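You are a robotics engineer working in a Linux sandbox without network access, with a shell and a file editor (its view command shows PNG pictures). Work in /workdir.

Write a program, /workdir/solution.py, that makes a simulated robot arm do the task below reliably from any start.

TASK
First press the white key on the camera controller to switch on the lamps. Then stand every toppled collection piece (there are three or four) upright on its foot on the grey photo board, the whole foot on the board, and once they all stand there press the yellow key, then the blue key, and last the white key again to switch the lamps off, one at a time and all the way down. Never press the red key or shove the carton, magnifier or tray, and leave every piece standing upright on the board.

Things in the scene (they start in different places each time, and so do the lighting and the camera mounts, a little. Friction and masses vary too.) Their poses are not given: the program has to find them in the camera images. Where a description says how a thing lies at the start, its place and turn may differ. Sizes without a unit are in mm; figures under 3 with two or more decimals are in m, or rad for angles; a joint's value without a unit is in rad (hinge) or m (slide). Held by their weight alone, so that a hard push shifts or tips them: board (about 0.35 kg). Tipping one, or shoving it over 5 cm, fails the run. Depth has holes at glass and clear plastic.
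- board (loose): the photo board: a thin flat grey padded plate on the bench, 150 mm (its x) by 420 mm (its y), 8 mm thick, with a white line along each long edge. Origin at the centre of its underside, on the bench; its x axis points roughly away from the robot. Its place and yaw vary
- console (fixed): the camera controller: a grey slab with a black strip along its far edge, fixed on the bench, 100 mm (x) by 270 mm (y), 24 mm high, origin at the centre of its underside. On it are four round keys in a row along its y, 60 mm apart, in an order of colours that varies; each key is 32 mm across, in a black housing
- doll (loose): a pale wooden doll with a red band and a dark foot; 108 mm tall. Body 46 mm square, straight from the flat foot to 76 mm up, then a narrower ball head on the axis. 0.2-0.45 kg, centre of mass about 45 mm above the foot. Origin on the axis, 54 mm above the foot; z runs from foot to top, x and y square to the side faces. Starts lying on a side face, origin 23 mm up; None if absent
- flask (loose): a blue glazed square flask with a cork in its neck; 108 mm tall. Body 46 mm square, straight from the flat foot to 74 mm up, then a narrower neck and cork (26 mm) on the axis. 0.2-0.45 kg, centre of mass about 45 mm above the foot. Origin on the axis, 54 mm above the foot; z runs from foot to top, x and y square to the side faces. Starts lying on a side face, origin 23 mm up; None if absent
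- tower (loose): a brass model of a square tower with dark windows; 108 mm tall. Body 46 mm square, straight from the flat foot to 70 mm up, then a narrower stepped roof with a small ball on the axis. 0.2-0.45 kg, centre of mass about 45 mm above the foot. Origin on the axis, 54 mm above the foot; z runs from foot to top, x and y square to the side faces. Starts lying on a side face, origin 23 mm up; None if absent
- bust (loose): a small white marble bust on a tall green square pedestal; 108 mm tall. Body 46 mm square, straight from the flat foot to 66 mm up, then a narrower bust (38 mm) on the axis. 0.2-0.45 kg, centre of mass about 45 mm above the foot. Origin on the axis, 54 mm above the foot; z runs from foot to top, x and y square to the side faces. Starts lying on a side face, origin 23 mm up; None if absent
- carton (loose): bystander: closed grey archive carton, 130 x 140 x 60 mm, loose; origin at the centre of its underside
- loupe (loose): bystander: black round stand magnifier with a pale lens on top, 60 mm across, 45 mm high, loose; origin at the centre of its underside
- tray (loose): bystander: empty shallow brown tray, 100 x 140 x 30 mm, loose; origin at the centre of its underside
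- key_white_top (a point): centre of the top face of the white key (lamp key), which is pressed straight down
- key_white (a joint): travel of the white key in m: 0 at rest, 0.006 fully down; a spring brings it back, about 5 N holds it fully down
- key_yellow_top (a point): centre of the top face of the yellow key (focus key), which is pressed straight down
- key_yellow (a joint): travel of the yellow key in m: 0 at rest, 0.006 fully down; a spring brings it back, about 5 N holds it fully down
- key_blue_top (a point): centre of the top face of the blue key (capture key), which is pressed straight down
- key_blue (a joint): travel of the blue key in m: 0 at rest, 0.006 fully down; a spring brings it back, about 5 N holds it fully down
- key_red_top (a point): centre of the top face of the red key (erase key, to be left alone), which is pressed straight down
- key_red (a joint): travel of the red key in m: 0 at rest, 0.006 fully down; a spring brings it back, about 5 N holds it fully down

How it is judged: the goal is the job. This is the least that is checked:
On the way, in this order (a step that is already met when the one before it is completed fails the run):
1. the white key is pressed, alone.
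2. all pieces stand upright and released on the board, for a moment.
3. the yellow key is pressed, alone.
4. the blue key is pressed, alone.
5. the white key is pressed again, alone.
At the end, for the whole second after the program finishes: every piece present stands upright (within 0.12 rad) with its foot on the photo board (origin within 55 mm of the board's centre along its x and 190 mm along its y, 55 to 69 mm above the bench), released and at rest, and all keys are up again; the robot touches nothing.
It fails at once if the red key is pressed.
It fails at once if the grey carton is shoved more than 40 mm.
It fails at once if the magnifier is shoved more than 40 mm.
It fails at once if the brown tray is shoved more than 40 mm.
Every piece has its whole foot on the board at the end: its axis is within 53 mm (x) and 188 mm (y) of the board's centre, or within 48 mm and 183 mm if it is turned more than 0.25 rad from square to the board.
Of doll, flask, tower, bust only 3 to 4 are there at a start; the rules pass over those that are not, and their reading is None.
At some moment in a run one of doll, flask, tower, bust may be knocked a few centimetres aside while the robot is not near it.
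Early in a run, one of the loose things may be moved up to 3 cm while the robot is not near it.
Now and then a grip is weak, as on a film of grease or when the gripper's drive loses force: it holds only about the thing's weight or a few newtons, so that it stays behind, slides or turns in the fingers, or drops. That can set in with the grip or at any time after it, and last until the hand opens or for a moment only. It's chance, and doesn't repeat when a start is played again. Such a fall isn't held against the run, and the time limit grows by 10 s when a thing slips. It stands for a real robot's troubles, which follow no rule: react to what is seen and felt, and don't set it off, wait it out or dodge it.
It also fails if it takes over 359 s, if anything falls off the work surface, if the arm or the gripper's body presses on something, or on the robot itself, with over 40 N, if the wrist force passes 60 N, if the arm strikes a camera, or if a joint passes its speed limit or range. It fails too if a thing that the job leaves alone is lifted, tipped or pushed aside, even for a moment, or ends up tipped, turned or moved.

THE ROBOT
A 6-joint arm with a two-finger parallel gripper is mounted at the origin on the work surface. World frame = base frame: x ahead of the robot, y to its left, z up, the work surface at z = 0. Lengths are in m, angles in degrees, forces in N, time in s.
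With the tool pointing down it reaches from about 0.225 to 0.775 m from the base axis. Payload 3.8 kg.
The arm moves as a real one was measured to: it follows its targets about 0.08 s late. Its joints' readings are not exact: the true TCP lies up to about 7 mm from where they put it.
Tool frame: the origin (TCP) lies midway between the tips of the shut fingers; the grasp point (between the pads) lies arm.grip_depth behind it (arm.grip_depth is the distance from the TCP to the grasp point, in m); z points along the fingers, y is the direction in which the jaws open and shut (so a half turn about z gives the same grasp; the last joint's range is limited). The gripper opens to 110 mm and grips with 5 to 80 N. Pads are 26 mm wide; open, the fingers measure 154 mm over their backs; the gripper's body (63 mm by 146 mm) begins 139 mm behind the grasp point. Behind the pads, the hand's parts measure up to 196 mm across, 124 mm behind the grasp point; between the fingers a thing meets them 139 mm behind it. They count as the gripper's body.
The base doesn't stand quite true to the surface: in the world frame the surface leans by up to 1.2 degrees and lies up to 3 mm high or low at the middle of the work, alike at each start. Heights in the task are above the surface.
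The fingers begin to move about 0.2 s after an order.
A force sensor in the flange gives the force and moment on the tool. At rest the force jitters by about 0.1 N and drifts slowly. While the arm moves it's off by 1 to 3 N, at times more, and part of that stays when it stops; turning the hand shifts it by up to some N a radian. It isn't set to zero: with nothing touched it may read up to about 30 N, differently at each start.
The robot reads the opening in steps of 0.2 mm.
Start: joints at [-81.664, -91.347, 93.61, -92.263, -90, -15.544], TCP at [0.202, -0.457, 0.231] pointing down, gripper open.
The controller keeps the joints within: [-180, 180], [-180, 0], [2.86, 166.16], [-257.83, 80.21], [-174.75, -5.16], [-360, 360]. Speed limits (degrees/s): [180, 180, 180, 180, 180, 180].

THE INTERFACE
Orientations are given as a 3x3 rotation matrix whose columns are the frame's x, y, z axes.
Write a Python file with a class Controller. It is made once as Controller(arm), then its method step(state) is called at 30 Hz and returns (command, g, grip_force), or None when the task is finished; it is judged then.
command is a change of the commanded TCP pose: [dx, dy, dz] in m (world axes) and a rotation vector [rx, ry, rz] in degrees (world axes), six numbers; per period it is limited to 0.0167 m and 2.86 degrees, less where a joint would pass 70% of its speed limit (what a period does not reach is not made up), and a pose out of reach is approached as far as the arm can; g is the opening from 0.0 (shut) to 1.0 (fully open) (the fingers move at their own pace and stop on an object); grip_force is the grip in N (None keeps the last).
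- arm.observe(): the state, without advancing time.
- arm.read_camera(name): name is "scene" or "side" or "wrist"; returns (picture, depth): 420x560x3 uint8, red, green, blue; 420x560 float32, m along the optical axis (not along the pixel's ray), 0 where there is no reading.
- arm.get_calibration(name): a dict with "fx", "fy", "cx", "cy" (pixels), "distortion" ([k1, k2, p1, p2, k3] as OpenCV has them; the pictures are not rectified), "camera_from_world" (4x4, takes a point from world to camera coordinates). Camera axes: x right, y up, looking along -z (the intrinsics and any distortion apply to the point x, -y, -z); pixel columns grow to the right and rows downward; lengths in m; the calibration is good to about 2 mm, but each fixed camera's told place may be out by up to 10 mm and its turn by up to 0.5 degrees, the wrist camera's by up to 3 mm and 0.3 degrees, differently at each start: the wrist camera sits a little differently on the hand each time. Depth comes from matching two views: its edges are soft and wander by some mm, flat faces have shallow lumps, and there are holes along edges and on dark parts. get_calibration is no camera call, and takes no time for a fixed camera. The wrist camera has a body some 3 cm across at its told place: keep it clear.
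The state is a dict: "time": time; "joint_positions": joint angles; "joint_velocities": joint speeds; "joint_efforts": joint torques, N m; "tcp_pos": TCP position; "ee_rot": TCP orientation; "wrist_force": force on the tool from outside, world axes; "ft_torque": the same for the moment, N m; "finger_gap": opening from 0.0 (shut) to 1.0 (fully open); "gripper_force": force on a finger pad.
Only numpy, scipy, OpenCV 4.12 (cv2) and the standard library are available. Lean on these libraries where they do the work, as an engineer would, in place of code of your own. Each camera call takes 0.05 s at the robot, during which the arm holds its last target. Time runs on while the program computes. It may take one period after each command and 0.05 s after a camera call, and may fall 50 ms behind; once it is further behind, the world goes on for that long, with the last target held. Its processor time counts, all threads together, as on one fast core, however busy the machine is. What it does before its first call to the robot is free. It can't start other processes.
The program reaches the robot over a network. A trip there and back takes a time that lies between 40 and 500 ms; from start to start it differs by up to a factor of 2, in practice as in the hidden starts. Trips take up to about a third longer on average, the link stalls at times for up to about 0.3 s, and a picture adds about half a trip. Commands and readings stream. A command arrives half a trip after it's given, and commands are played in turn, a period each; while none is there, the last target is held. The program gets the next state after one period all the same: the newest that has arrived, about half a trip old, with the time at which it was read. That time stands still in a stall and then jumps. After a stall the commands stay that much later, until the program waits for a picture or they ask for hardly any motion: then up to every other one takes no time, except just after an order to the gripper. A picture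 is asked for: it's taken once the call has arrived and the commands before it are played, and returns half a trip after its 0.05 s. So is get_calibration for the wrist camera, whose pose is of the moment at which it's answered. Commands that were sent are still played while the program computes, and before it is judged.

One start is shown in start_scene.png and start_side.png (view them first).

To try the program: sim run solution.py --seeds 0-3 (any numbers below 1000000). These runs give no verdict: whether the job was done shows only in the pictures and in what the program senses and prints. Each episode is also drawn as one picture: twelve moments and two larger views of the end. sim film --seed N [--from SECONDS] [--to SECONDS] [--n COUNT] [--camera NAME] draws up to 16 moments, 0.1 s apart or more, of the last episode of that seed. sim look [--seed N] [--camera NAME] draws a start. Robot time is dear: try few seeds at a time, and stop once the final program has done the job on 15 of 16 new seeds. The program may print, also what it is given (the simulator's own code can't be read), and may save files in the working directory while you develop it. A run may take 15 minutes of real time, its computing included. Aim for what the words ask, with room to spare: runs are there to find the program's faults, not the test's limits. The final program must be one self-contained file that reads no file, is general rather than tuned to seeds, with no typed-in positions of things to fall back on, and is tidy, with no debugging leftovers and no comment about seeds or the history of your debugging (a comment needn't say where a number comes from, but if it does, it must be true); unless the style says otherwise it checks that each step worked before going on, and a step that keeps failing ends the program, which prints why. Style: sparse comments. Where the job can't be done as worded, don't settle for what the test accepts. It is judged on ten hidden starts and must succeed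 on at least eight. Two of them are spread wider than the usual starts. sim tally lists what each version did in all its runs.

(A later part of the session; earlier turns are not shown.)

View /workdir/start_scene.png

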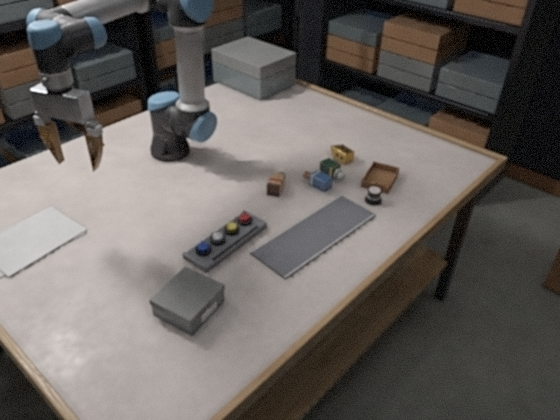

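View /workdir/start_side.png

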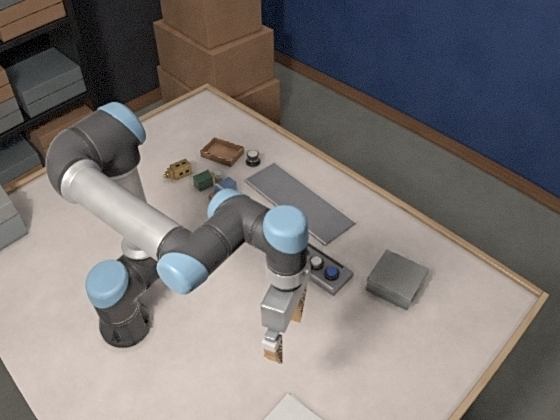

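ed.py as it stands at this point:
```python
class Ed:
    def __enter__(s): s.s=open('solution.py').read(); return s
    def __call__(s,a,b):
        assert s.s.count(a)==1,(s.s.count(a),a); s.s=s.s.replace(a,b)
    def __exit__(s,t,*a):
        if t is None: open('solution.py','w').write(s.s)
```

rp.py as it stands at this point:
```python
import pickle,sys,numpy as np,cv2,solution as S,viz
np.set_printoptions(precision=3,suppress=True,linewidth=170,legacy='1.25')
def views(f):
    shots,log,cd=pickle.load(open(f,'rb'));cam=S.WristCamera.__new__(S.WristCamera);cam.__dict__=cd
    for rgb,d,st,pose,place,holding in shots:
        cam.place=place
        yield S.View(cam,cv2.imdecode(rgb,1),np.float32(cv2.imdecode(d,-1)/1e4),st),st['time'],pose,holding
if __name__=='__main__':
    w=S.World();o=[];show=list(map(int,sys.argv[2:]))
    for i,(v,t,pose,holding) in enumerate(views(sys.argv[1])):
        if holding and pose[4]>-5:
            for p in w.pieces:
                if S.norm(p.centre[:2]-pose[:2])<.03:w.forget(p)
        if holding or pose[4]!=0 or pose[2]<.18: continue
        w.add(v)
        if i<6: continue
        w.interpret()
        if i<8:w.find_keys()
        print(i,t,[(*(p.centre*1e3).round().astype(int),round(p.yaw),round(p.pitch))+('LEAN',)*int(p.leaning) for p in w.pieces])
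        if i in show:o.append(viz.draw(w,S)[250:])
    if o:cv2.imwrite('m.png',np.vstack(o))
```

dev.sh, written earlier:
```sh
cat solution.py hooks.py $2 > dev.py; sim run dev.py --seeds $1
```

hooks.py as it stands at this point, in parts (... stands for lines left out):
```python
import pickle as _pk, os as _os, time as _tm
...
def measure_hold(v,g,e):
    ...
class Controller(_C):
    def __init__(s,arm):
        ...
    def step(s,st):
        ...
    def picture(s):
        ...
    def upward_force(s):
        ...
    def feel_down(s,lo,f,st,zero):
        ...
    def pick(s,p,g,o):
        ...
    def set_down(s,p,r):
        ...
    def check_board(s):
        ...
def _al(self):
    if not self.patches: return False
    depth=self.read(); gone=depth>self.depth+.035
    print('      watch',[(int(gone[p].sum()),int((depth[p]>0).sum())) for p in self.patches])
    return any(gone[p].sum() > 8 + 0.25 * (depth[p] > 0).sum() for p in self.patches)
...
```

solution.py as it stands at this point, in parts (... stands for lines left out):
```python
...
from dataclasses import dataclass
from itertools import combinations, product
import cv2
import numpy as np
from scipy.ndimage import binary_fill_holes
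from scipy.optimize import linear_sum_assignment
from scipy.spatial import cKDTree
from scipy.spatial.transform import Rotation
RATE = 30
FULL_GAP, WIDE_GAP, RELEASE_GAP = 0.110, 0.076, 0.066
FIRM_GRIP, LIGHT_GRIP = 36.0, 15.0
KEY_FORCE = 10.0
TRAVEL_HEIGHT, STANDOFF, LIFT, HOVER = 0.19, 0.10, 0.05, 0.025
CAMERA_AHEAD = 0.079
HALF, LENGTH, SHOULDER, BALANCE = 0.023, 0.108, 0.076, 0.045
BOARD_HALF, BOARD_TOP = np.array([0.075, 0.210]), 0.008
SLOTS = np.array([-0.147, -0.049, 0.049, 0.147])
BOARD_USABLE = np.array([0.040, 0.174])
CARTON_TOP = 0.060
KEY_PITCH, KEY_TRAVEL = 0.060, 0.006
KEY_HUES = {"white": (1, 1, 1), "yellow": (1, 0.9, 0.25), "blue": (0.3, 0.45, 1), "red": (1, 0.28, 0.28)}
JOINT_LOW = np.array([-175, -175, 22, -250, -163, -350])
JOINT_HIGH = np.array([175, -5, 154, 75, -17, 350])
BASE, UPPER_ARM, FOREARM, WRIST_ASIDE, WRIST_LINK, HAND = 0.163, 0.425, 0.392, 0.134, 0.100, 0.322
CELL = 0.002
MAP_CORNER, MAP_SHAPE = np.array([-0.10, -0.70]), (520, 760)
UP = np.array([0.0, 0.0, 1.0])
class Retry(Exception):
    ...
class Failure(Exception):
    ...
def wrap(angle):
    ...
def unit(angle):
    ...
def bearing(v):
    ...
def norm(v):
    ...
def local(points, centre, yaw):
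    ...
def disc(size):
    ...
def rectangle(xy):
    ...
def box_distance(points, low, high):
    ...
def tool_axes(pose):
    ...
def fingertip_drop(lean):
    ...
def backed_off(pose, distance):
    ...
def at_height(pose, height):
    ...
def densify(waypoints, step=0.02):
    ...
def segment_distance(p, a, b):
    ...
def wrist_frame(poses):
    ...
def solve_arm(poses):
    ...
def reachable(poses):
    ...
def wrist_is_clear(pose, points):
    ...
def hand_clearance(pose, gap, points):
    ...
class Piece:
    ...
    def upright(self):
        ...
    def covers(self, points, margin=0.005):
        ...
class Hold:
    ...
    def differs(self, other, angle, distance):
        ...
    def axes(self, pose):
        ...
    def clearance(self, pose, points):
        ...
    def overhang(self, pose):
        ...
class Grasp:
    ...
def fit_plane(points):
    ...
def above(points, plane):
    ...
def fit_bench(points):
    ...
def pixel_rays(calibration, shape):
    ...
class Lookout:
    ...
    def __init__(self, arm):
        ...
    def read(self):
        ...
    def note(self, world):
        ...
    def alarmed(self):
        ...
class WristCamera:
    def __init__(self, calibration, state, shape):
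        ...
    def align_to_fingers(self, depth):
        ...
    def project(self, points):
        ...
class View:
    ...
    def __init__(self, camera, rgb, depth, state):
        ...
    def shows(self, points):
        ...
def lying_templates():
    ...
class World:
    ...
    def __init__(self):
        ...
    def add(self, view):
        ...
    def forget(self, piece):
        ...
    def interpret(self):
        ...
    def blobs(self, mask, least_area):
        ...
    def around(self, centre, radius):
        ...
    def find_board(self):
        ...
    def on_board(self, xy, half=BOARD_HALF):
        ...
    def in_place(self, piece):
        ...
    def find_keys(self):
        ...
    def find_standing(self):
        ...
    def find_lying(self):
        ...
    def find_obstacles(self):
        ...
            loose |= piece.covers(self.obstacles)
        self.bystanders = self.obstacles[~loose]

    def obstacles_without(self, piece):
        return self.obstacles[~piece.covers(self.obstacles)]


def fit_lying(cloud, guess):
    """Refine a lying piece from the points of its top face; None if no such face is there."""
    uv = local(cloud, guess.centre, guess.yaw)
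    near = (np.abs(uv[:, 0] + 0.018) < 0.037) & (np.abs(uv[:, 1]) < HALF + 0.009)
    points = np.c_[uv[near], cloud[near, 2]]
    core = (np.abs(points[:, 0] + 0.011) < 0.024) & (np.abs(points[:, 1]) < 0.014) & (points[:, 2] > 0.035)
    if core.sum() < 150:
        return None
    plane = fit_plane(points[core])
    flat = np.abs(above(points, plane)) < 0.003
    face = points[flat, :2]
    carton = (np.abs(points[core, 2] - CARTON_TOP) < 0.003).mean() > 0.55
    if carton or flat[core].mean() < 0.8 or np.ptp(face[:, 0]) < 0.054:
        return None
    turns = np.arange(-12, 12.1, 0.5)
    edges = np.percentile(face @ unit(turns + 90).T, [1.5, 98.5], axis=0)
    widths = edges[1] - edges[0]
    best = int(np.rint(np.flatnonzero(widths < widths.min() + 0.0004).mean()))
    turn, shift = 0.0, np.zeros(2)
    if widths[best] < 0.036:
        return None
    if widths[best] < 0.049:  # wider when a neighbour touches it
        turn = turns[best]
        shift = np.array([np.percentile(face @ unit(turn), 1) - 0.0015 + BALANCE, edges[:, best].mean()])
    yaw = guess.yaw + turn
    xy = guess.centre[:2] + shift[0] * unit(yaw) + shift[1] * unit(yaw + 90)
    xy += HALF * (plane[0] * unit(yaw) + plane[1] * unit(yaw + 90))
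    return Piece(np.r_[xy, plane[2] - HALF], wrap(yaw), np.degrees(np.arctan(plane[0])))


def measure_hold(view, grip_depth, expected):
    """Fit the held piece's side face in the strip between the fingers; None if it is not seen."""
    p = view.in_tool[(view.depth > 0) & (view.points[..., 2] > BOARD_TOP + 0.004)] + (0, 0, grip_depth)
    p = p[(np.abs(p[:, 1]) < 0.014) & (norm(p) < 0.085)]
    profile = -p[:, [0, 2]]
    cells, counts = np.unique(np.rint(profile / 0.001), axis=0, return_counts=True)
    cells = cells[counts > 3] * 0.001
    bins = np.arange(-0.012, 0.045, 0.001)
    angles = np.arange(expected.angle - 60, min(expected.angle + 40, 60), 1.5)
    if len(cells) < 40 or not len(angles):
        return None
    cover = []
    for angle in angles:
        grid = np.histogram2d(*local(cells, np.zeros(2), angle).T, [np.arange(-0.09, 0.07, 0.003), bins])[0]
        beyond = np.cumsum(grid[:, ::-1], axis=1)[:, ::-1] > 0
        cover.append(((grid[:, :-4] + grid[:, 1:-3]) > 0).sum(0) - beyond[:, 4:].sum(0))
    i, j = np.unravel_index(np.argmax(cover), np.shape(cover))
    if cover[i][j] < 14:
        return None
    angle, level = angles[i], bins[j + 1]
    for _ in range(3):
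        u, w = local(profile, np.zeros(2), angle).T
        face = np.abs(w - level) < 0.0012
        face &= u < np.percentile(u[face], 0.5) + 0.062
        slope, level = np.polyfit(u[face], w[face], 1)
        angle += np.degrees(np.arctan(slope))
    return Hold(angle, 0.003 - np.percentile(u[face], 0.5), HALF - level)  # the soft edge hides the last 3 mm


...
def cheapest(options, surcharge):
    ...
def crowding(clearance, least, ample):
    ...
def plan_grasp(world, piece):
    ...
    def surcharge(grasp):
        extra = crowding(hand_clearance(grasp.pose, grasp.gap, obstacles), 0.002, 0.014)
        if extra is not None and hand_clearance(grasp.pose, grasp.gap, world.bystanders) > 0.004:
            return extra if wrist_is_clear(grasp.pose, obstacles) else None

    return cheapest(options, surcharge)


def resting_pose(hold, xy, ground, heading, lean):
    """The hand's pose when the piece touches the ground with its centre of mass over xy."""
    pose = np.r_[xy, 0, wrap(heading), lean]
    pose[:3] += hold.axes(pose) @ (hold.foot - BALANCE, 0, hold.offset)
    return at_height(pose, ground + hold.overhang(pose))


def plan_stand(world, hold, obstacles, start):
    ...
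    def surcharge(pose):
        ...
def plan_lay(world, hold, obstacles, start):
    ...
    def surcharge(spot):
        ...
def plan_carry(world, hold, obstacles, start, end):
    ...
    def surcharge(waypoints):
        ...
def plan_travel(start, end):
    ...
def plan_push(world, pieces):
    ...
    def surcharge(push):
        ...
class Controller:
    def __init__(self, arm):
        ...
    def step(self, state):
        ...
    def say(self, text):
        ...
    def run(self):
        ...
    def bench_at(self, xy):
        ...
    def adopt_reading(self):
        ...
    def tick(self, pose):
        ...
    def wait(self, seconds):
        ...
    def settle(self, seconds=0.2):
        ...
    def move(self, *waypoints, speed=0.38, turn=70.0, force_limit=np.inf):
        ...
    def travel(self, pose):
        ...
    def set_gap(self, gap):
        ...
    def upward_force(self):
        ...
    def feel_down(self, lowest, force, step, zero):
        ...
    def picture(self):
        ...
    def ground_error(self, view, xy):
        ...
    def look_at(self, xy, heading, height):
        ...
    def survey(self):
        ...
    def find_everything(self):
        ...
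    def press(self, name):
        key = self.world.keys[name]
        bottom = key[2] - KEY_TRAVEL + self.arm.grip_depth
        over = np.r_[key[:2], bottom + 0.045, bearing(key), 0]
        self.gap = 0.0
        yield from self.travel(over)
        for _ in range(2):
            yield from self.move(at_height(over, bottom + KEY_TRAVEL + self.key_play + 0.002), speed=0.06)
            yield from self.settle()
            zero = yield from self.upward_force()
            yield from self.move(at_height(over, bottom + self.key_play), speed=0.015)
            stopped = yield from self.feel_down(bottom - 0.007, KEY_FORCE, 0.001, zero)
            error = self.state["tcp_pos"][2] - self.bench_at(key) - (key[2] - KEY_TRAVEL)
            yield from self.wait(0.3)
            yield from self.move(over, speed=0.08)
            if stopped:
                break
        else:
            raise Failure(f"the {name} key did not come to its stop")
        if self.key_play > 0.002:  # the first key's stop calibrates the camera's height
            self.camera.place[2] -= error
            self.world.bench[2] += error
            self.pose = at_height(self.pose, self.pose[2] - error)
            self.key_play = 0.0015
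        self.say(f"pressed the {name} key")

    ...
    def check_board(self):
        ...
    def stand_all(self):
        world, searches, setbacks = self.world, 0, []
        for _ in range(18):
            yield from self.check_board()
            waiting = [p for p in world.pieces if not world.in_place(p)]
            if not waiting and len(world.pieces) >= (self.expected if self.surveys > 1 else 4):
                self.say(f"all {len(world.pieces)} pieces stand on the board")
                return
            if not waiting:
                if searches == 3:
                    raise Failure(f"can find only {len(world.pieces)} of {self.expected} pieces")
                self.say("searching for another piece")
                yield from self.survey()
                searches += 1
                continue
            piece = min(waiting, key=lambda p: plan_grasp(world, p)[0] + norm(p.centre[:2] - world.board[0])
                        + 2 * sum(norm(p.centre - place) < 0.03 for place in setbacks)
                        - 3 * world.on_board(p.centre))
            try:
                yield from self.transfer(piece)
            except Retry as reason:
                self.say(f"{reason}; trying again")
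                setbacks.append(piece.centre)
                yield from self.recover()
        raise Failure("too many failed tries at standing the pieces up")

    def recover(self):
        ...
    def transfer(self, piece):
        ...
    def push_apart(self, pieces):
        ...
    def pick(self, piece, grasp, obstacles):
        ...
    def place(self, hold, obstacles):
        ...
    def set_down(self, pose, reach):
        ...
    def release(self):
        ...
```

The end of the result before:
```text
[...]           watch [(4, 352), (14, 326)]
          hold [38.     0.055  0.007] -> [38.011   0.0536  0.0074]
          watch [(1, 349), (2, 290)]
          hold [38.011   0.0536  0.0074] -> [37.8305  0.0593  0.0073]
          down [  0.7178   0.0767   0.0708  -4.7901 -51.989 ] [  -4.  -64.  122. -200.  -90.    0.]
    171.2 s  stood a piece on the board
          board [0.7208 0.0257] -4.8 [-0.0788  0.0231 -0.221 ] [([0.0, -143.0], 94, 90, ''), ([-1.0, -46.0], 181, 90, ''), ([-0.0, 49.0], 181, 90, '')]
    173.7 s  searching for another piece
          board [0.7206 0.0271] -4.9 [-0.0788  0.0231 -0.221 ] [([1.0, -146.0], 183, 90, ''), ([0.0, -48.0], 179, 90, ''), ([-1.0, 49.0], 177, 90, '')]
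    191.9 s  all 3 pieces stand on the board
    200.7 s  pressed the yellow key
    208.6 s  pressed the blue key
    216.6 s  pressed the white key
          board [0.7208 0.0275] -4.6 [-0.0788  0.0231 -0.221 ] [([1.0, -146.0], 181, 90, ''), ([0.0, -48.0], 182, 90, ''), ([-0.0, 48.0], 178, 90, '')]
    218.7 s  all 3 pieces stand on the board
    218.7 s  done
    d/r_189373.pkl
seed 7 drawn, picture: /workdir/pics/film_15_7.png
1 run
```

```bash
cd /workdir; python3 - <<'E'
from ed import Ed
with Ed() as rep:
    rep("8 + 0.25 *","8 + 0.18 *")
    rep("feel_down(bottom - 0.007","feel_down(bottom - 0.011")
E
sed -i 's/8 + 0.25/8 + 0.18/' hooks.py
cat > t4.py <<'E'
from rp import *
import time
w=S.World();P=[]
for i,(v,t,pose,holding) in enumerate(views('d/r_149239.pkl')):
    if i>7:break
    w.add(v)
w.interpret();w.find_keys()
for p in w.pieces:
    c=w.cloud[p.covers(w.cloud,.002)].copy();c[:,:2]=S.local(c,p.centre,p.yaw);P.append(c);w.cloud=w.cloud[~p.covers(w.cloud,.02)]
base=w.cloud;rng=np.random.default_rng(1);o=[]
g=np.array([(u,v) for u in np.linspace(-.045,.063,40) for v in np.linspace(-1,1,16)*(.023 if u<.031 else .018)])
put=lambda c,xy,yaw:np.c_[xy+c[:,:1]*S.unit(yaw)+c[:,1:2]*S.unit(yaw+90),c[:,2:]]
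for k in range(30):
    xy=np.array([rng.uniform(.36,.55),rng.uniform(.1,.33)]);yaw=rng.uniform(-180,180)
    y2=yaw+rng.choice([0,180,rng.uniform(0,360),rng.uniform(0,360)]);d=S.unit(rng.uniform(0,360));A=S.cKDTree(put(g,xy,yaw))
    for r in np.arange(.04,.2,.001):
        if A.query(put(g,xy+r*d,y2))[0].min()>.0022:break
    a,b=rng.permutation(4)[:2];w.cloud=np.vstack([base,put(P[a],xy,yaw),put(P[b],xy+r*d,y2)]);w.interpret()
    err=[min((round(S.norm(p.centre[:2]-c)*1e3),round(abs(S.wrap(p.yaw-y)))) for p in w.pieces) for c,y in((xy,yaw),(xy+r*d,y2))] if w.pieces else None
    t=time.process_time();G=[S.plan_grasp(w,p) for p in w.pieces]
    print(k,len(w.pieces),err,[x and (round(c,1),x.hold.angle,round(x.hold.foot*1e3),round(x.hold.offset*1e3),x.gap) for c,x in G],S.plan_push(w,w.pieces) is not None,round(time.process_time()-t,2))
    c=((xy-S.MAP_CORNER)/S.CELL*2).astype(int);o.append(viz.draw(w,S)[c[0]-140:c[0]+140,c[1]-140:c[1]+140])
cv2.imwrite('m.png',np.vstack([np.hstack(o[i:i+6]) for i in range(0,30,6)]))
E
python3 t4.py
cat > inj3.py <<'E'

_ps=plan_stand; _n=[0]
def plan_stand(w,h,o,s):
    p=_ps(w,h,o,s); _n[0]+=1
    if _n[0]==2:
        print('      INJECT lean'); return resting_pose(h,p[:2]-.012*unit(w.board[1]+90),BOARD_TOP,w.board[1]-90,h.angle-59)
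    return p
E
sh dev.sh 0 inj3.py | grep -v "feel True"
```

View /workdir/m.png

```text
0 2 [(0, 0), (0, 0)] [(0.0, 38, 45, 7, 0.076), (2.1, 33, 21, 7, 0.076)] True 0.13
1 2 [(0, 1), (0, 0)] [(0.0, 38, 45, 7, 0.076), (0.0, 38, 45, 7, 0.076)] True 0.12
2 2 [(5, 8), (2, 1)] [None, None] True 0.21
3 2 [(12, 1), (8, 1)] [(0.0, 38, 45, 7, 0.076), (0.2, 33, 45, 7, 0.076)] True 0.12
4 2 [(0, 1), (0, 0)] [(0.9, 38, 33, 7, 0.076), (6.4, 38, 55, 25, 0.055)] True 0.18
5 2 [(0, 0), (0, 0)] [(0.7, 38, 45, 7, 0.063), (0.0, 38, 45, 7, 0.076)] True 0.12
6 2 [(4, 6), (2, 5)] [None, None] True 0.22
7 2 [(2, 4), (2, 4)] [None, None] True 0.21
8 2 [(1, 11), (0, 1)] [(6.5, 38, 55, 25, 0.063), (3.1, 10, 21, 5, 0.076)] True 0.19
9 2 [(0, 0), (0, 1)] [(2.6, 33, 55, 7, 0.076), (0.2, 33, 45, 7, 0.076)] True 0.13
10 2 [(0, 0), (0, 0)] [(0.4, 33, 45, 7, 0.076), (1.4, 25, 33, 7, 0.076)] True 0.13
11 2 [(9, 0), (10, 5)] [(0.0, 38, 45, 7, 0.076), (0.0, 38, 45, 7, 0.076)] True 0.12
12 2 [(2, 1), (1, 1)] [None, None] True 0.22
13 2 [(1, 1), (1, 1)] [None, None] True 0.21
14 2 [(0, 0), (0, 0)] [(5.1, 45, 55, 7, 0.055), (5.5, 10, 21, 23, 0.063)] True 0.24
15 2 [(3, 1), (2, 7)] [None, None] True 0.21
16 2 [(2, 3), (0, 3)] [None, None] True 0.21
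17 2 [(11, 1), (0, 1)] [(0.0, 38, 45, 7, 0.076), (3.7, 0, 21, 3, 0.076)] True 0.15
18 2 [(2, 6), (0, 6)] [None, None] True 0.21
19 2 [(16, 179), (0, 0)] [(0.0, 38, 45, 7, 0.076), (0.0, 38, 45, 7, 0.076)] True 0.12
20 2 [(4, 3), (12, 1)] [(0.0, 38, 45, 7, 0.076), (0.4, 38, 45, 7, 0.076)] True 0.12
21 2 [(0, 0), (0, 0)] [(5.0, 10, 21, 23, 0.063), (5.4, 10, 33, 23, 0.055)] True 0.25
22 2 [(0, 0), (0, 0)] [(4.9, 10, 45, 23, 0.055), (1.0, 38, 33, 7, 0.076)] True 0.19
23 2 [(0, 1), (0, 0)] [(1.8, 38, 55, 7, 0.063), (0.7, 25, 45, 7, 0.076)] True 0.14
24 2 [(0, 0), (0, 1)] [(1.0, 38, 55, 7, 0.076), (0.8, 25, 45, 7, 0.076)] True 0.13
25 2 [(13, 8), (0, 0)] [(6.2, -15, 21, 6, 0.063), (0.0, 38, 45, 7, 0.076)] True 0.18
26 2 [(1, 3), (2, 3)] [None, None] True 0.23
27 2 [(0, 0), (0, 0)] [(0.0, 38, 45, 7, 0.076), (0.0, 38, 45, 7, 0.076)] True 0.13
28 2 [(1, 3), (2, 3)] [None, None] True 0.22
29 2 [(0, 2), (0, 0)] [None, (3.9, 0, 21, 3, 0.076)] True 0.21
seed 0: ran (205.84 s, 8.22 s of it while the program computed)
  peaks (forces smoothed over 0.04 s; joint_speed as a share of its limit): {'wrist_N': 17.06, 'joint_speed': 0.53}
  printed:
     16.1 s  found the keys, the board and 3 pieces
     27.3 s  pressed the white key
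          board [0.6437 0.0022] -8.3 [-0.0801  0.0246 -0.2182] [([-173.0, 299.0], 73, 0, ''), ([-245.0, 368.0], 64, 0, ''), ([-201.0, 99.0], 25, 0, '')]
          pick [0.454  0.4059 0.023 ] 55 -0 [ 0.454   0.406   0.03   55.     33.1574] 0.076 clear 0.0115
          hold [33.     0.045  0.007] -> [33.9298  0.0447  0.0073]
          hold [33.9298  0.0447  0.0073] -> [34.2044  0.0461  0.007 ]
          down [  0.6153  -0.141    0.0568  -8.3374 -56.0702] [ -38.  -67.  140. -215.  -66.  -17.]
     48.0 s  stood a piece on the board
          board [0.6441 0.0021] -8.3 [-0.0801  0.0246 -0.2182] [([-1.0, -142.0], 182, 90, ''), ([-201.0, 103.0], 25, 0, ''), ([-239.0, 314.0], 100, 0, '')]
          pick [0.4574 0.1317 0.0228] 15 -0 [ 0.4575  0.1317  0.0298 15.     38.4426] 0.076 clear 0.0400
          watch [(6, 393)]
          hold [38.     0.045  0.007] -> [38.7941  0.0431  0.0072]
          watch [(7, 380)]
          INJECT lean
          hold [38.7941  0.0431  0.0072] -> [38.7973  0.0451  0.007 ]
          down [  0.6287  -0.0501   0.064  -98.2823 -20.2059] [  -7.  -66.   90. -113. -110.   92.]
     68.3 s  stood a piece on the board
          board [0.6439 0.0023] -8.4 [-0.0801  0.0246 -0.2182] [([-1.0, -140.0], 184, 90, 'LEAN'), ([-241.0, 303.0], 90, 0, ''), ([-5.0, -89.0], -88, 35, '')]
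          pick [ 0.6248 -0.0886  0.0547] -98 35 [  0.6254  -0.0846   0.0604 -98.       3.2805] 0.076 clear 0.0371
     75.5 s  the piece has moved; trying again
          board [0.6433 0.0027] -8.4 [-0.0801  0.0246 -0.2182] [([1.0, -140.0], 181, 90, 'LEAN'), ([-239.0, 302.0], 88, 1, ''), ([-4.0, -91.0], -87, 35, '')]
          pick [ 0.6219 -0.1383  0.053 ] 174 90 [  0.6219  -0.1383   0.053   83.7182 -50.    ] 0.076 clear 0.0338
          hold [40.     0.045  0.   ] -> [41.208   0.0436 -0.0086]
          hold [41.208   0.0436 -0.0086] -> [41.2969  0.0461 -0.0087]
          down [  0.6229  -0.1351   0.0563  81.7177 -48.792 ] [ -44.  -55.   80.  -81.  -52. -137.]
     96.0 s  stood a piece on the board
          board [0.6438 0.002 ] -8.6 [-0.0801  0.0246 -0.2182] [([1.0, -137.0], 176, 90, 'LEAN'), ([-241.0, 302.0], 89, 1, ''), ([-5.0, -89.0], -86, 36, '')]
          pick [ 0.6241 -0.1364  0.053 ] 171 90 [  0.6241  -0.1364   0.053   81.077  -50.    ] 0.076 clear 0.0280
          hold [40.     0.045  0.   ] -> [41.167   0.0474 -0.0089]
          hold [41.167   0.0474 -0.0089] -> [43.8238  0.0531 -0.0093]
          down [  0.6219  -0.1355   0.0646  81.3935 -48.833 ] [ -44.  -55.   80.  -81.  -52. -137.]
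    116.1 s  stood a piece on the board
          board [0.6437 0.002 ] -8.4 [-0.0801  0.0246 -0.2182] [([1.0, -145.0], 181, 90, ''), ([-7.0, -60.0], -90, 0, ''), ([-240.0, 303.0], 90, 0, '')]
          pick [ 0.6284 -0.0587  0.0309] -100 -0 [   0.6284   -0.0588    0.0376 -100.       25.3806] 0.076 clear 0.0133
          watch [(4, 433)]
          hold [25.      0.045   0.0067] -> [24.5596  0.0436  0.0069]
          watch [(20, 422)]
          hold [24.5596  0.0436  0.0069] -> [24.2067  0.045   0.0068]
          down [  0.6654   0.1393   0.0558  81.6071 -65.4404] [ -26.  -56.   95.  -96.  -30. -127.]
    138.1 s  stood a piece on the board
          board [0.6433 0.0019] -8.4 [-0.0801  0.0246 -0.2182] [([0.0, -145.0], 92, 90, ''), ([2.0, 143.0], 180, 90, ''), ([-240.0, 300.0], 89, 0, '')]
          pick [0.4485 0.3382 0.023 ] 81 0 [ 0.4485  0.3382  0.0299 81.     37.6172] 0.076 clear 0.0400
          watch [(0, 376), (0, 305)]
          hold [38.     0.045  0.007] -> [38.6101  0.045   0.0073]
          watch [(0, 361), (0, 306)]
          hold [38.6101  0.045   0.0073] -> [38.6931  0.048   0.0071]
          down [  0.63    -0.0445   0.0585  -8.1301 -51.3899] [ -22.  -71.  138. -207.  -79.   -9.]
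    160.7 s  stood a piece on the board
          board [0.6436 0.0026] -8.4 [-0.0801  0.0246 -0.2182] [([0.0, -147.0], 179, 90, ''), ([-0.0, -46.0], 181, 90, ''), ([2.0, 143.0], 179, 90, '')]
    163.0 s  searching for another piece
          board [0.6429 0.0021] -8.4 [-0.0801  0.0246 -0.2182] [([2.0, -146.0], 180, 90, ''), ([0.0, -47.0], 177, 90, ''), ([2.0, 145.0], 180, 90, '')]
    179.2 s  all 3 pieces stand on the board
    186.8 s  pressed the yellow key
    194.7 s  pressed the blue key
    201.7 s  pressed the white key
          board [0.6434 0.0024] -8.2 [-0.0801  0.0246 -0.2182] [([1.0, -146.0], 180, 90, ''), ([-1.0, -47.0], 180, 90, ''), ([2.0, 145.0], 181, 90, '')]
    203.9 s  all 3 pieces stand on the board
    203.9 s  done
    d/r_355357.pkl
seed 0 drawn, picture: /workdir/pics/film_16_0.png
1 run
```

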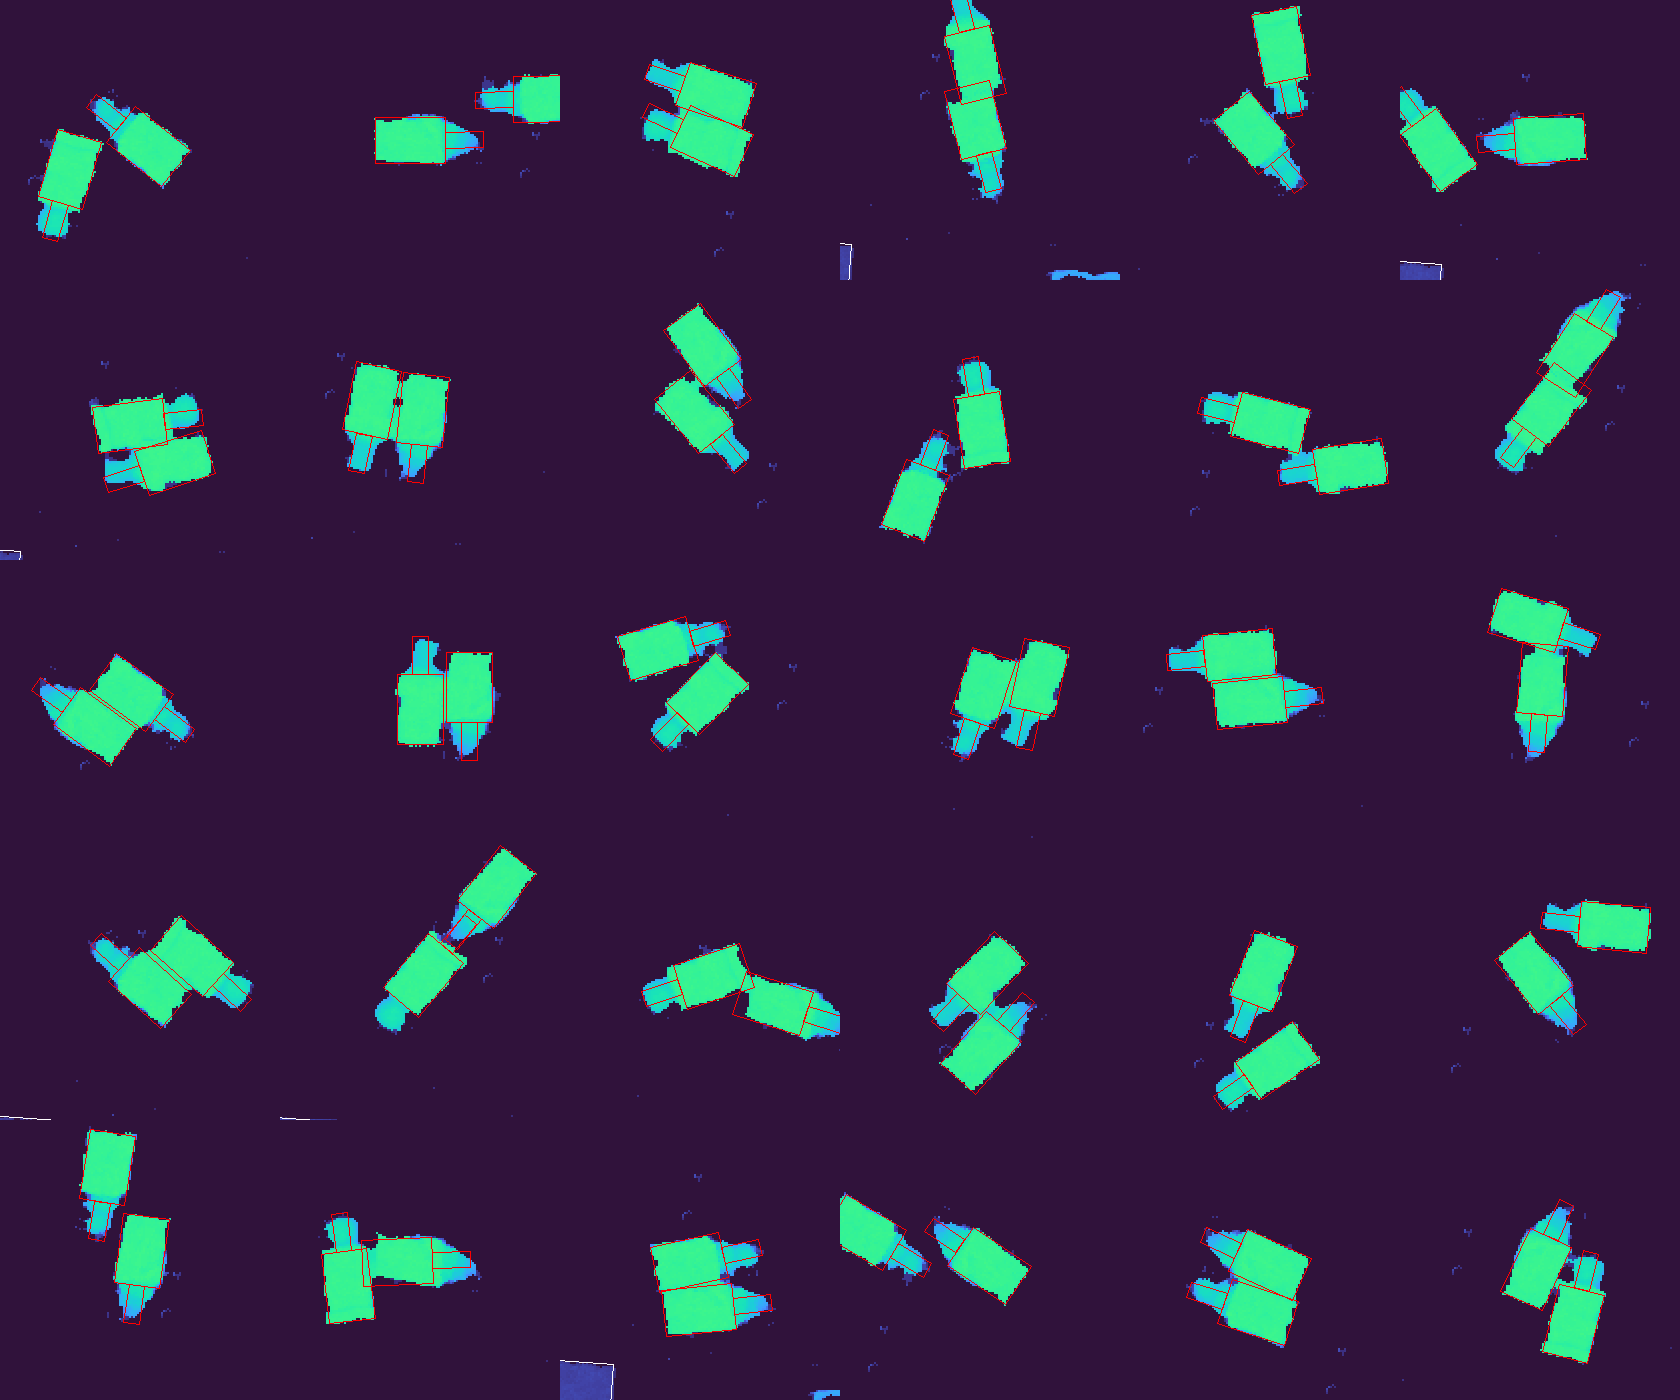

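```bash
cd /workdir; python3 - <<'E'
from ed import Ed
with Ed() as rep:
    rep('''def fit_lying(cloud, guess):''','''def foot_to_centre(pitch):
    """From the upper edge of a lying piece's foot to its centre of mass: ahead and up."""
    return BALANCE * unit(pitch) - HALF * unit(pitch + 90)


def fit_lying(cloud, guess):''')
    rep(rep.s[rep.s.index("    uv = local(cloud, guess"):rep.s.index("    if core.sum()")],'''    origin = guess.centre[:2] - foot_to_centre(guess.pitch)[0] * unit(guess.yaw)
    uv = local(cloud, origin, guess.yaw)
    near = (np.abs(uv[:, 0] - 0.029) < 0.035) & (np.abs(uv[:, 1]) < HALF + 0.009)
    points = np.c_[uv[near], cloud[near, 2]]
    core = (np.abs(points[:, 0] - 0.031) < 0.02) & (np.abs(points[:, 1]) < 0.014) & (points[:, 2] > 0.035)
''')
    rep("    face = points[flat, :2]\n","    face, pitch = points[flat, :2], np.degrees(np.arctan(plane[0]))\n")
    rep("np.ptp(face[:, 0]) < 0.054:","np.ptp(face[:, 0]) < 0.054 * unit(pitch)[0]:")
    rep(rep.s[rep.s.index("        shift = np.array([np.percentile"):rep.s.index("def measure_hold")],'''        shift = (np.percentile(face @ unit(turn), 1) - 0.0015) * unit(turn) + edges[:, best].mean() * unit(turn + 90)
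    ahead, up = foot_to_centre(pitch)
    xy = origin + shift @ unit(guess.yaw + np.array([0, 90])) + ahead * unit(guess.yaw + turn)
    xy += HALF * plane[1] * unit(guess.yaw + 90)
    return Piece(np.r_[xy, shift @ plane[:2] + plane[2] + up], wrap(guess.yaw + turn), pitch)


''')
    rep(rep.s[rep.s.index("            piece = min(waiting, key=lambda p: plan_grasp"):rep.s.index("            try:\n                yield from self.transfer")],"            piece = choose_piece(world, waiting, setbacks)\n")
    rep("def resting_pose(",'''def choose_piece(world, pieces, setbacks):
    """The easiest piece, clearing the board first and putting off those that gave trouble."""
    def cost(piece):
        trouble = 2 * sum(norm(piece.centre - place) < 0.03 for place in setbacks) + 4 * piece.leaning
        distance = norm(piece.centre[:2] - world.board[0])
        return plan_grasp(world, piece)[0] + distance + trouble - 3 * world.on_board(piece.centre)

    return min(pieces, key=cost)


def resting_pose(''')
E
python3 t4.py | cut -c1-32 | paste - - -; python3 rp.py d/r_355357.pkl | sed -n 5,10p; sh dev.sh 8 inj3.py | grep -v "feel True"
```

```bash
cd /workdir; sed -n '/^# -* control/,$p' solution.py; awk 'length>120' solution.py; wc -l solution.py
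```

```text
0 2 [(0, 0), (0, 1)] [(0.0, 38, 	1 2 [(0, 0), (0, 0)] [(0.0, 38, 	2 2 [(4, 6), (2, 1)] [None, None
3 2 [(7, 0), (0, 0)] [(0.0, 38, 	4 2 [(0, 1), (0, 0)] [(0.9, 38, 	5 2 [(0, 0), (0, 0)] [(0.5, 38, 
6 2 [(4, 6), (2, 5)] [None, None	7 2 [(1, 2), (2, 4)] [None, None	8 2 [(1, 11), (0, 1)] [(6.4, -30
9 2 [(0, 0), (0, 1)] [(2.6, 33, 	10 2 [(0, 0), (0, 0)] [(0.4, 33,	11 2 [(2, 0), (1, 1)] [(0.0, 38,
12 2 [(2, 1), (1, 1)] [None, Non	13 2 [(1, 1), (1, 1)] [None, Non	14 2 [(0, 1), (0, 0)] [(4.9, 45,
15 2 [(1, 1), (1, 1)] [None, Non	16 2 [(1, 3), (1, 3)] [None, Non	17 2 [(0, 1), (0, 0)] [(0.0, 38,
18 2 [(2, 6), (0, 6)] [None, Non	19 2 [(16, 179), (0, 0)] [(0.0, 	20 2 [(1, 1), (7, 0)] [(0.0, 38,
21 2 [(0, 0), (0, 0)] [(4.9, 10,	22 2 [(0, 0), (0, 0)] [(4.8, 10,	23 2 [(0, 1), (0, 0)] [(1.7, 38,
24 2 [(0, 0), (0, 1)] [(1.0, 38,	25 2 [(8, 5), (0, 0)] [(6.0, 10,	26 2 [(1, 3), (1, 3)] [None, Non
27 2 [(0, 0), (0, 0)] [(0.0, 38,	28 2 [(1, 3), (2, 3)] [None, Non	29 2 [(1, 2), (0, 1)] [None, (3.
13 50.3417 [(623, -139, 53, 173, 90), (460, 133, 23, 17, 0), (453, 347, 23, 92, 0)]
14 52.8917 [(623, -139, 53, 173, 90), (449, 337, 23, 82, 1), (457, 132, 23, 14, -1)]
18 70.8 [(622, -136, 53, 176, 90, 'LEAN'), (449, 337, 23, 81, 1), (627, -74, 53, -96, 35)]
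19 73.875 [(622, -139, 53, 173, 90, 'LEAN'), (626, -78, 55, -98, 35), (449, 337, 23, 81, 1)]
21 77.9583 [(623, -138, 53, 168, 90, 'LEAN'), (450, 337, 23, 81, 1), (623, -74, 53, -100, 36)]
22 79.2417 [(623, -136, 53, 173, 90, 'LEAN'), (451, 337, 23, 80, 1), (627, -75, 54, -96, 35)]
seed 8: ran (152.72 s, 4.9 s of it while the program computed)
  peaks (forces smoothed over 0.04 s; joint_speed as a share of its limit): {'wrist_N': 18.0, 'joint_speed': 0.53}
  printed:
     16.3 s  found the keys, the board and 3 pieces
     27.5 s  pressed the white key
          board [ 0.672  -0.1267] 4.8 [-0.0792  0.0226 -0.218 ] [([-35.0, 308.0], -45, 0, ''), ([-173.0, 209.0], 96, 1, '')]
          pick [0.4829 0.0699 0.0231] 99 1 [ 0.483   0.0697  0.0301 99.     36.995 ] 0.076 clear 0.0400
          hold [38.     0.045  0.007] -> [37.8795  0.0454  0.0078]
          hold [37.8795  0.0454  0.0078] -> [37.7552  0.0465  0.0077]
          down [  0.6772  -0.2729   0.0569   4.8645 -52.1205] [ -50.  -62.  118. -182.  -50.  -41.]
     48.6 s  stood a piece on the board
          board [ 0.6718 -0.1262] 4.8 [-0.0792  0.0226 -0.218 ] [([-1.0, -146.0], -2, 90, ''), ([-34.0, 308.0], -45, -1, '')]
          pick [0.6121 0.1825 0.023 ] -42 -0 [  0.6121   0.1825   0.03   -41.5     38.3755] 0.076 clear 0.0268
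          watch [(13, 362)]
          hold [38.     0.045  0.007] -> [37.4145  0.047   0.0073]
          watch [(1, 342)]
          INJECT lean
          hold [37.4145  0.047   0.0073] -> [37.1017  0.0464  0.0073]
          down [  0.6698  -0.1807   0.0651 -85.3226 -21.5855] [ -17.  -63.   88. -123. -110.   67.]
     68.7 s  stood a piece on the board
          board [ 0.6716 -0.1257] 4.4 [-0.0792  0.0226 -0.218 ] [([1.0, -136.0], -2, 90, 'LEAN'), ([-151.0, 489.0], 149, 1, ''), ([-4.0, -81.0], -87, 41, '')]
          pick [ 0.6713 -0.2068  0.0551] -85 39 [  0.671   -0.2024   0.0605 -85.      -0.8544] 0.076 clear 0.0400
          hold [38.     0.045  0.007] -> [37.2184  0.0456  0.0079]
          hold [37.2184  0.0456  0.0079] -> [36.8925  0.0463  0.0077]
          down [  0.6676  -0.1745   0.0567   4.4972 -52.7816] [ -42.  -66.  127. -193.  -54.  -33.]
     88.2 s  stood a piece on the board
          board [ 0.672  -0.1257] 4.7 [-0.0792  0.0226 -0.218 ] [([-2.0, -49.0], 2, 90, ''), ([-1.0, -146.0], 91, 90, ''), ([-149.0, 489.0], 148, 1, '')]
          pick [0.4824 0.3542 0.0228] 152 -0 [  0.4824   0.3542   0.0298 152.      38.2535] 0.076 clear 0.0400
          watch [(0, 309), (2, 332)]
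          hold [38.     0.045  0.007] -> [38.1436  0.0445  0.0075]
          watch [(1, 301), (0, 357)]
          hold [38.1436  0.0445  0.0075] -> [38.2101  0.0462  0.0074]
          down [  0.6603  -0.0764   0.0564   4.7309 -51.8564] [ -32.  -69.  133. -199.  -62.  -25.]
    110.2 s  stood a piece on the board
          board [ 0.6718 -0.1261] 4.7 [-0.0792  0.0226 -0.218 ] [([-1.0, 48.0], -2, 90, ''), ([-2.0, -49.0], 1, 90, ''), ([-1.0, -146.0], 90, 90, '')]
    112.5 s  searching for another piece
          board [ 0.6716 -0.1267] 4.7 [-0.0792  0.0226 -0.218 ] [([-1.0, 49.0], -2, 90, ''), ([-1.0, -49.0], 2, 90, ''), ([0.0, -147.0], 0, 90, '')]
    128.3 s  all 3 pieces stand on the board
    135.5 s  pressed the yellow key
    142.0 s  pressed the blue key
    148.6 s  pressed the white key
          board [ 0.6721 -0.1262] 4.8 [-0.0792  0.0226 -0.218 ] [([-1.0, 48.0], -2, 90, ''), ([-2.0, -49.0], 2, 90, ''), ([-2.0, -148.0], 2, 90, '')]
    150.8 s  all 3 pieces stand on the board
    150.8 s  done
    d/r_16450.pkl
seed 8 drawn, picture: /workdir/pics/film_17_8.png
1 run
```

```text
# ---------------------------------------------------------------- control

class Controller:
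    def __init__(self, arm):
        cv2.setNumThreads(1)
        self.arm = arm
        self.world = World()
        self.lookout = Lookout(arm)
        self.gap = self.release_gap = FULL_GAP
        self.grip = FIRM_GRIP
        self.holding = False
        self.expected = 3
        self.surveys = 0
        self.key_play = 0.006
        self.job = self.run()

    def step(self, state):
        self.state = state
        try:
            command = next(self.job, None)
        except (Failure, Retry) as reason:
            self.say(f"giving up: {reason}")
            return None
        return None if command is None else (command, self.gap / FULL_GAP, self.grip)

    def say(self, text):
        print(f"{self.state['time']:5.1f} s  {text}")

    def run(self):
        self.adopt_reading()
        _, depth = self.arm.read_camera("wrist")
        self.camera = WristCamera(self.arm.get_calibration("wrist"), self.state, depth.shape)
        self.camera.align_to_fingers(depth)
        yield from self.find_everything()
        yield from self.press("white")
        yield from self.stand_all()
        for key in ("yellow", "blue", "white"):
            yield from self.press(key)
        yield from self.stand_all()
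        self.say("done")

    # motion

    def bench_at(self, xy):
        return xy[:2] @ self.world.bench[:2] + self.world.bench[2]

    def adopt_reading(self):
        self.tcp, self.axes = np.array(self.state["tcp_pos"]), np.array(self.state["ee_rot"])
        point = self.tcp - self.arm.grip_depth * self.axes[:, 2]
        pan, *_, roll = self.state["joint_positions"]
        heading = pan - roll + wrap(bearing(self.axes[:, 1]) - 90 - pan + roll)
        lean = np.degrees(np.arctan2(self.axes[2, 0], -self.axes[2, 2]))
        self.pose = np.r_[point[:2], point[2] - self.bench_at(point), heading, lean]

    def tick(self, pose):
        if self.holding and self.state["finger_gap"] * FULL_GAP < 2 * HALF - 0.006:
            raise Retry("the piece slipped out of the fingers")
        axes = tool_axes(pose)
        tcp = pose[:3] + self.bench_at(pose) * UP + self.arm.grip_depth * axes[:, 2]
        command = np.r_[tcp - self.tcp, Rotation.from_matrix(axes @ self.axes.T).as_rotvec(degrees=True)]
        self.pose, self.tcp, self.axes = pose, tcp, axes
        yield command

    def wait(self, seconds):
        for _ in range(round(seconds * RATE)):
            yield from self.tick(self.pose)

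    def settle(self, seconds=0.2):
        yield from self.wait(seconds)
        self.arm.get_calibration("wrist")  # answered only once all commands have been played
        yield from self.tick(self.pose)

    def move(self, *waypoints, speed=0.38, turn=70.0, force_limit=np.inf):
        path = densify([self.pose, *waypoints], 0.01)
        tcp = path[:, :3] + self.arm.grip_depth * tool_axes(path)[..., 2]
        steps = np.max([norm(np.diff(tcp, axis=0)) / speed, norm(np.diff(path[:, 3:], axis=0)) / turn,
                        np.abs(np.diff(solve_arm(path)[0], axis=0)).max(1) / 95], axis=0)
        times = np.r_[0, np.cumsum(steps + 1e-6)]
        ramp = np.hanning(int(np.clip(times[-1] * RATE, 3, 13)) + 2)[1:-1]
        ticks = np.arange(2 - len(ramp), times[-1] * RATE + len(ramp)) / RATE
        smooth = [np.convolve(np.interp(ticks, times, value), ramp / ramp.sum(), "valid") for value in path.T]
        at_start = self.state["wrist_force"]
        for pose in np.transpose(smooth):
            if norm(self.state["wrist_force"] - at_start) > force_limit:
                raise Retry("the hand ran into something")
            yield from self.tick(pose)

    def travel(self, pose):
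        for _ in range(2):
            yield from self.move(*plan_travel(self.pose, pose))
            yield from self.settle()
            if norm(self.state["tcp_pos"] - self.tcp) > 0.002:
                yield from self.settle(0.5)
            if norm(self.state["tcp_pos"] - self.tcp) < 0.002 and np.allclose(self.state["ee_rot"], self.axes, atol=0.01):
                return
            self.adopt_reading()
        raise Retry("the arm did not reach its target")

    def set_gap(self, gap):
        self.gap = gap
        yield from self.settle(0.6)

    def upward_force(self):
        readings = []
        for _ in range(3):
            readings.append(self.state["wrist_force"][2])
            yield from self.tick(self.pose)
        return np.mean(readings)

    def feel_down(self, lowest, force, step, zero):
        """Step down, waiting for each reading, until pushed back with the force. True if it was."""
        while True:
            yield from self.settle(0.13)
            if (yield from self.upward_force()) - zero > force:
                return True
            if self.pose[2] <= lowest:
                return False
            yield from self.tick(at_height(self.pose, self.pose[2] - step))

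    # looking

    def picture(self):
        rgb, depth = self.arm.read_camera("wrist")
        yield from self.tick(self.pose)
        return View(self.camera, rgb, depth, self.state)

    def ground_error(self, view, xy):
        """How much higher the bench lies in this view than the arm takes it to be."""
        return xy[:2] @ view.plane[:2] + view.plane[2] - self.bench_at(xy)

    def look_at(self, xy, heading, height):
        self.gap = FULL_GAP
        for scale, way in product((1, 0.95, 0.9, 0.8), (heading, bearing(xy), bearing(xy) + 180)):
            pose = np.r_[scale * xy[:2] - CAMERA_AHEAD * unit(way), height, wrap(way), 0]
            if reachable([pose]):
                break
        yield from self.travel(pose)
        view = yield from self.picture()
        self.world.add(view)
        return view

    def survey(self):
        """Sweep the wrist camera over the bench within reach."""
        twist = (0, 14, -14)[self.surveys % 3]
        self.surveys += 1
        ground = []
        for radius, azimuths in ((0.71, (-48, -14, 20, 54)), (0.41, (52, 3, -46))):
            for azimuth in np.add(azimuths, twist):
                xy = radius * unit(azimuth)
                view = yield from self.look_at(xy, azimuth, 0.35)
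                ground.append(np.r_[xy, self.bench_at(xy) + self.ground_error(view, xy)])
        self.world.bench = fit_plane(np.array(ground))
        self.adopt_reading()
        self.world.interpret()
        self.expected = min(4, max(self.expected, len(self.world.pieces)))

    def find_everything(self):
        world = self.world
        for _ in range(3):
            yield from self.survey()
            if world.board and world.pieces and world.find_keys():
                break
        else:
            raise Failure("could not find the board, the pieces and the four keys")
        world.near_end = 1 if sum(local(p.centre, *world.board)[1] for p in world.pieces) > 0 else -1
        middle, _, across = rectangle(np.array(list(world.keys.values()))[:, :2])
        yield from self.look_at(middle, across if unit(across) @ middle > 0 else across + 180, TRAVEL_HEIGHT)
        world.interpret()
        world.find_keys()
        self.say(f"found the keys, the board and {len(world.pieces)} pieces")

    # keys

    def press(self, name):
        key = self.world.keys[name]
        bottom = key[2] - KEY_TRAVEL + self.arm.grip_depth
        over = np.r_[key[:2], bottom + 0.045, bearing(key), 0]
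        self.gap = 0.0
        yield from self.travel(over)
        for _ in range(2):
            yield from self.move(at_height(over, bottom + KEY_TRAVEL + self.key_play + 0.002), speed=0.06)
            yield from self.settle()
            zero = yield from self.upward_force()
            yield from self.move(at_height(over, bottom + self.key_play), speed=0.015)
            stopped = yield from self.feel_down(bottom - 0.011, KEY_FORCE, 0.001, zero)
            error = self.state["tcp_pos"][2] - self.bench_at(key) - (key[2] - KEY_TRAVEL)
            yield from self.wait(0.3)
            yield from self.move(over, speed=0.08)
            if stopped:
                break
        else:
            raise Failure(f"the {name} key did not come to its stop")
        if self.key_play > 0.002:  # the first key's stop calibrates the camera's height
            self.camera.place[2] -= error
            self.world.bench[2] += error
            self.pose = at_height(self.pose, self.pose[2] - error)
            self.key_play = 0.0015
        self.say(f"pressed the {name} key")

    # pieces

    def check_board(self):
        yield from self.look_at(*self.world.board, 0.31)
        self.world.interpret()
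        self.lookout.note(self.world)

    def stand_all(self):
        world, searches, setbacks = self.world, 0, []
        for _ in range(18):
            yield from self.check_board()
            waiting = [p for p in world.pieces if not world.in_place(p)]
            if not waiting and len(world.pieces) >= (self.expected if self.surveys > 1 else 4):
                self.say(f"all {len(world.pieces)} pieces stand on the board")
                return
            if not waiting:
                if searches == 3:
                    raise Failure(f"can find only {len(world.pieces)} of {self.expected} pieces")
                self.say("searching for another piece")
                yield from self.survey()
                searches += 1
                continue
            piece = choose_piece(world, waiting, setbacks)
            try:
                yield from self.transfer(piece)
            except Retry as reason:
                self.say(f"{reason}; trying again")
                setbacks.append(piece.centre)
                yield from self.recover()
        raise Failure("too many failed tries at standing the pieces up")

    def recover(self):
        spot = self.state["tcp_pos"]
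        if self.holding:
            yield from self.release()
        elif self.pose[2] < 0.09:
            yield from self.move(backed_off(self.pose, 0.05), speed=0.12)
        yield from self.look_at(spot, bearing(spot), 0.33)

    def transfer(self, piece):
        world = self.world
        yield from self.look_at(piece.centre, bearing(piece.centre) if piece.upright else piece.yaw, 0.2)
        world.interpret()
        waiting = [p for p in world.pieces if not world.in_place(p) and norm(p.centre - piece.centre) < 0.09]
        if not waiting:
            raise Retry("the piece is no longer as it was seen")
        piece = min(waiting, key=lambda p: norm(p.centre - piece.centre))
        grasp = plan_grasp(world, piece)[1]
        if grasp is None:
            yield from self.push_apart(waiting)
            raise Retry("pushed a piece clear to make room for the fingers")
        obstacles = world.obstacles_without(piece)
        hold = yield from self.pick(piece, grasp, obstacles)
        yield from self.place(hold, obstacles)

    def push_apart(self, pieces):
        push = plan_push(self.world, pieces)
        if push is None:
            raise Retry("no room to grasp or push the piece")
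        self.gap = 0.0
        yield from self.travel(at_height(push[0], 0.1))
        for pose in push:
            yield from self.move(pose, speed=0.04, force_limit=20)

    def pick(self, piece, grasp, obstacles):
        pose = grasp.pose.copy()
        self.gap = WIDE_GAP
        yield from self.travel(backed_off(pose, STANDOFF))
        if self.lookout.alarmed():
            raise Retry("a piece on the board has moved")
        view = yield from self.picture()
        if not piece.upright:
            seen = fit_lying(view.points[view.solid], piece)
            if seen is None or norm(seen.centre - piece.centre) > 0.009:
                raise Retry("the piece has moved")
            across = unit(piece.yaw + 90)
            pose[:2] += across * (across @ (seen.centre - piece.centre)[:2])
        pose[2] += self.ground_error(view, pose)
        self.gap = grasp.gap
        yield from self.wait(0.2)
        yield from self.move(backed_off(pose, 0.055), speed=0.15)
        yield from self.move(pose, speed=0.06, force_limit=18)
        self.grip = FIRM_GRIP
        yield from self.set_gap(0.0)
        if abs(self.state["finger_gap"] * FULL_GAP - 2 * HALF) > 0.005:
            yield from self.set_gap(grasp.gap)
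            raise Retry("the fingers did not close on the piece's body")
        self.holding = True
        self.release_gap = grasp.gap
        self.world.forget(piece)
        yield from self.move(at_height(pose, pose[2] + LIFT), speed=0.12)
        yield from self.settle()
        hold = measure_hold((yield from self.picture()), self.arm.grip_depth, grasp.hold)
        if hold is None and grasp.hold.angle > 48:  # the camera sees no side face in such a grasp
            hold = grasp.hold
        slipped = hold is None or hold.differs(grasp.hold, 10, 0.012)
        if slipped or self.lookout.alarmed():
            sag = hold.overhang(pose) - grasp.hold.overhang(pose) + 0.004 if hold else LIFT
            yield from self.set_down(at_height(pose, pose[2] + min(sag, LIFT)), max(sag, 0.009))
            raise Retry("the piece slipped in the fingers" if slipped else "a piece on the board has moved")
        self.release_gap = RELEASE_GAP
        return hold

    def place(self, hold, obstacles):
        for _ in range(3):
            target = plan_stand(self.world, hold, obstacles, self.pose) if hold.angle > 17 else None
            standing = target is not None
            if not standing:
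                target = plan_lay(self.world, hold, obstacles, self.pose)
            route = None
            if target is not None:
                route = plan_carry(self.world, hold, obstacles, self.pose, at_height(target, target[2] + HOVER))
            if not route:
                yield from self.set_down(at_height(self.pose, BOARD_TOP + hold.overhang(self.pose) + 0.004), 0.016)
                raise Retry("no way to carry the piece")
            yield from self.move(*route, speed=0.25, turn=60)
            yield from self.settle()
            view = yield from self.picture()
            ground = target[2] - hold.overhang(target) + self.ground_error(view, target)
            planned, hold = hold, measure_hold(view, self.arm.grip_depth, hold)
            if hold is None and planned.angle <= 48:
                yield from self.set_down(self.pose, 0.05)
                raise Retry("the piece turned in the fingers")
            hold = hold or planned
            if not hold.differs(planned, 7, 0.015):
                break
            self.say("the piece shifted in the fingers")
        yield from self.set_down(at_height(target, ground + hold.overhang(target) + 0.002), 0.009)
        if not standing:
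            raise Retry("laid the piece down for a better grasp")
        self.say("stood a piece on the board")

    def set_down(self, pose, reach):
        """Go to the pose, feel for the ground up to reach below it, and let go."""
        self.grip = LIGHT_GRIP  # lets the piece slide should it meet the ground early
        yield from self.move(at_height(pose, min(pose[2] + 0.003, self.pose[2])), speed=0.04, force_limit=15)
        yield from self.settle()
        zero = yield from self.upward_force()
        yield from self.move(pose, speed=0.02)
        lowest = max(pose[2] - reach, fingertip_drop(pose[4]) + 0.004)
        yield from self.feel_down(lowest, 2.5, 0.001 if reach < 0.02 else 0.002, zero)
        yield from self.release()

    def release(self):
        self.holding = False
        yield from self.set_gap(self.release_gap)
        away = backed_off(self.pose, STANDOFF)
        yield from self.move(away if reachable([away]) else at_height(self.pose, TRAVEL_HEIGHT), speed=0.15)
        self.patches = [tall & (norm(points[..., :2] - p.centre[:2]) < 0.055) for p in world.pieces if world.in_place(p)]
            if norm(self.state["tcp_pos"] - self.tcp) < 0.002 and np.allclose(self.state["ee_rot"], self.axes, atol=0.01):
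1102 solution.py
```

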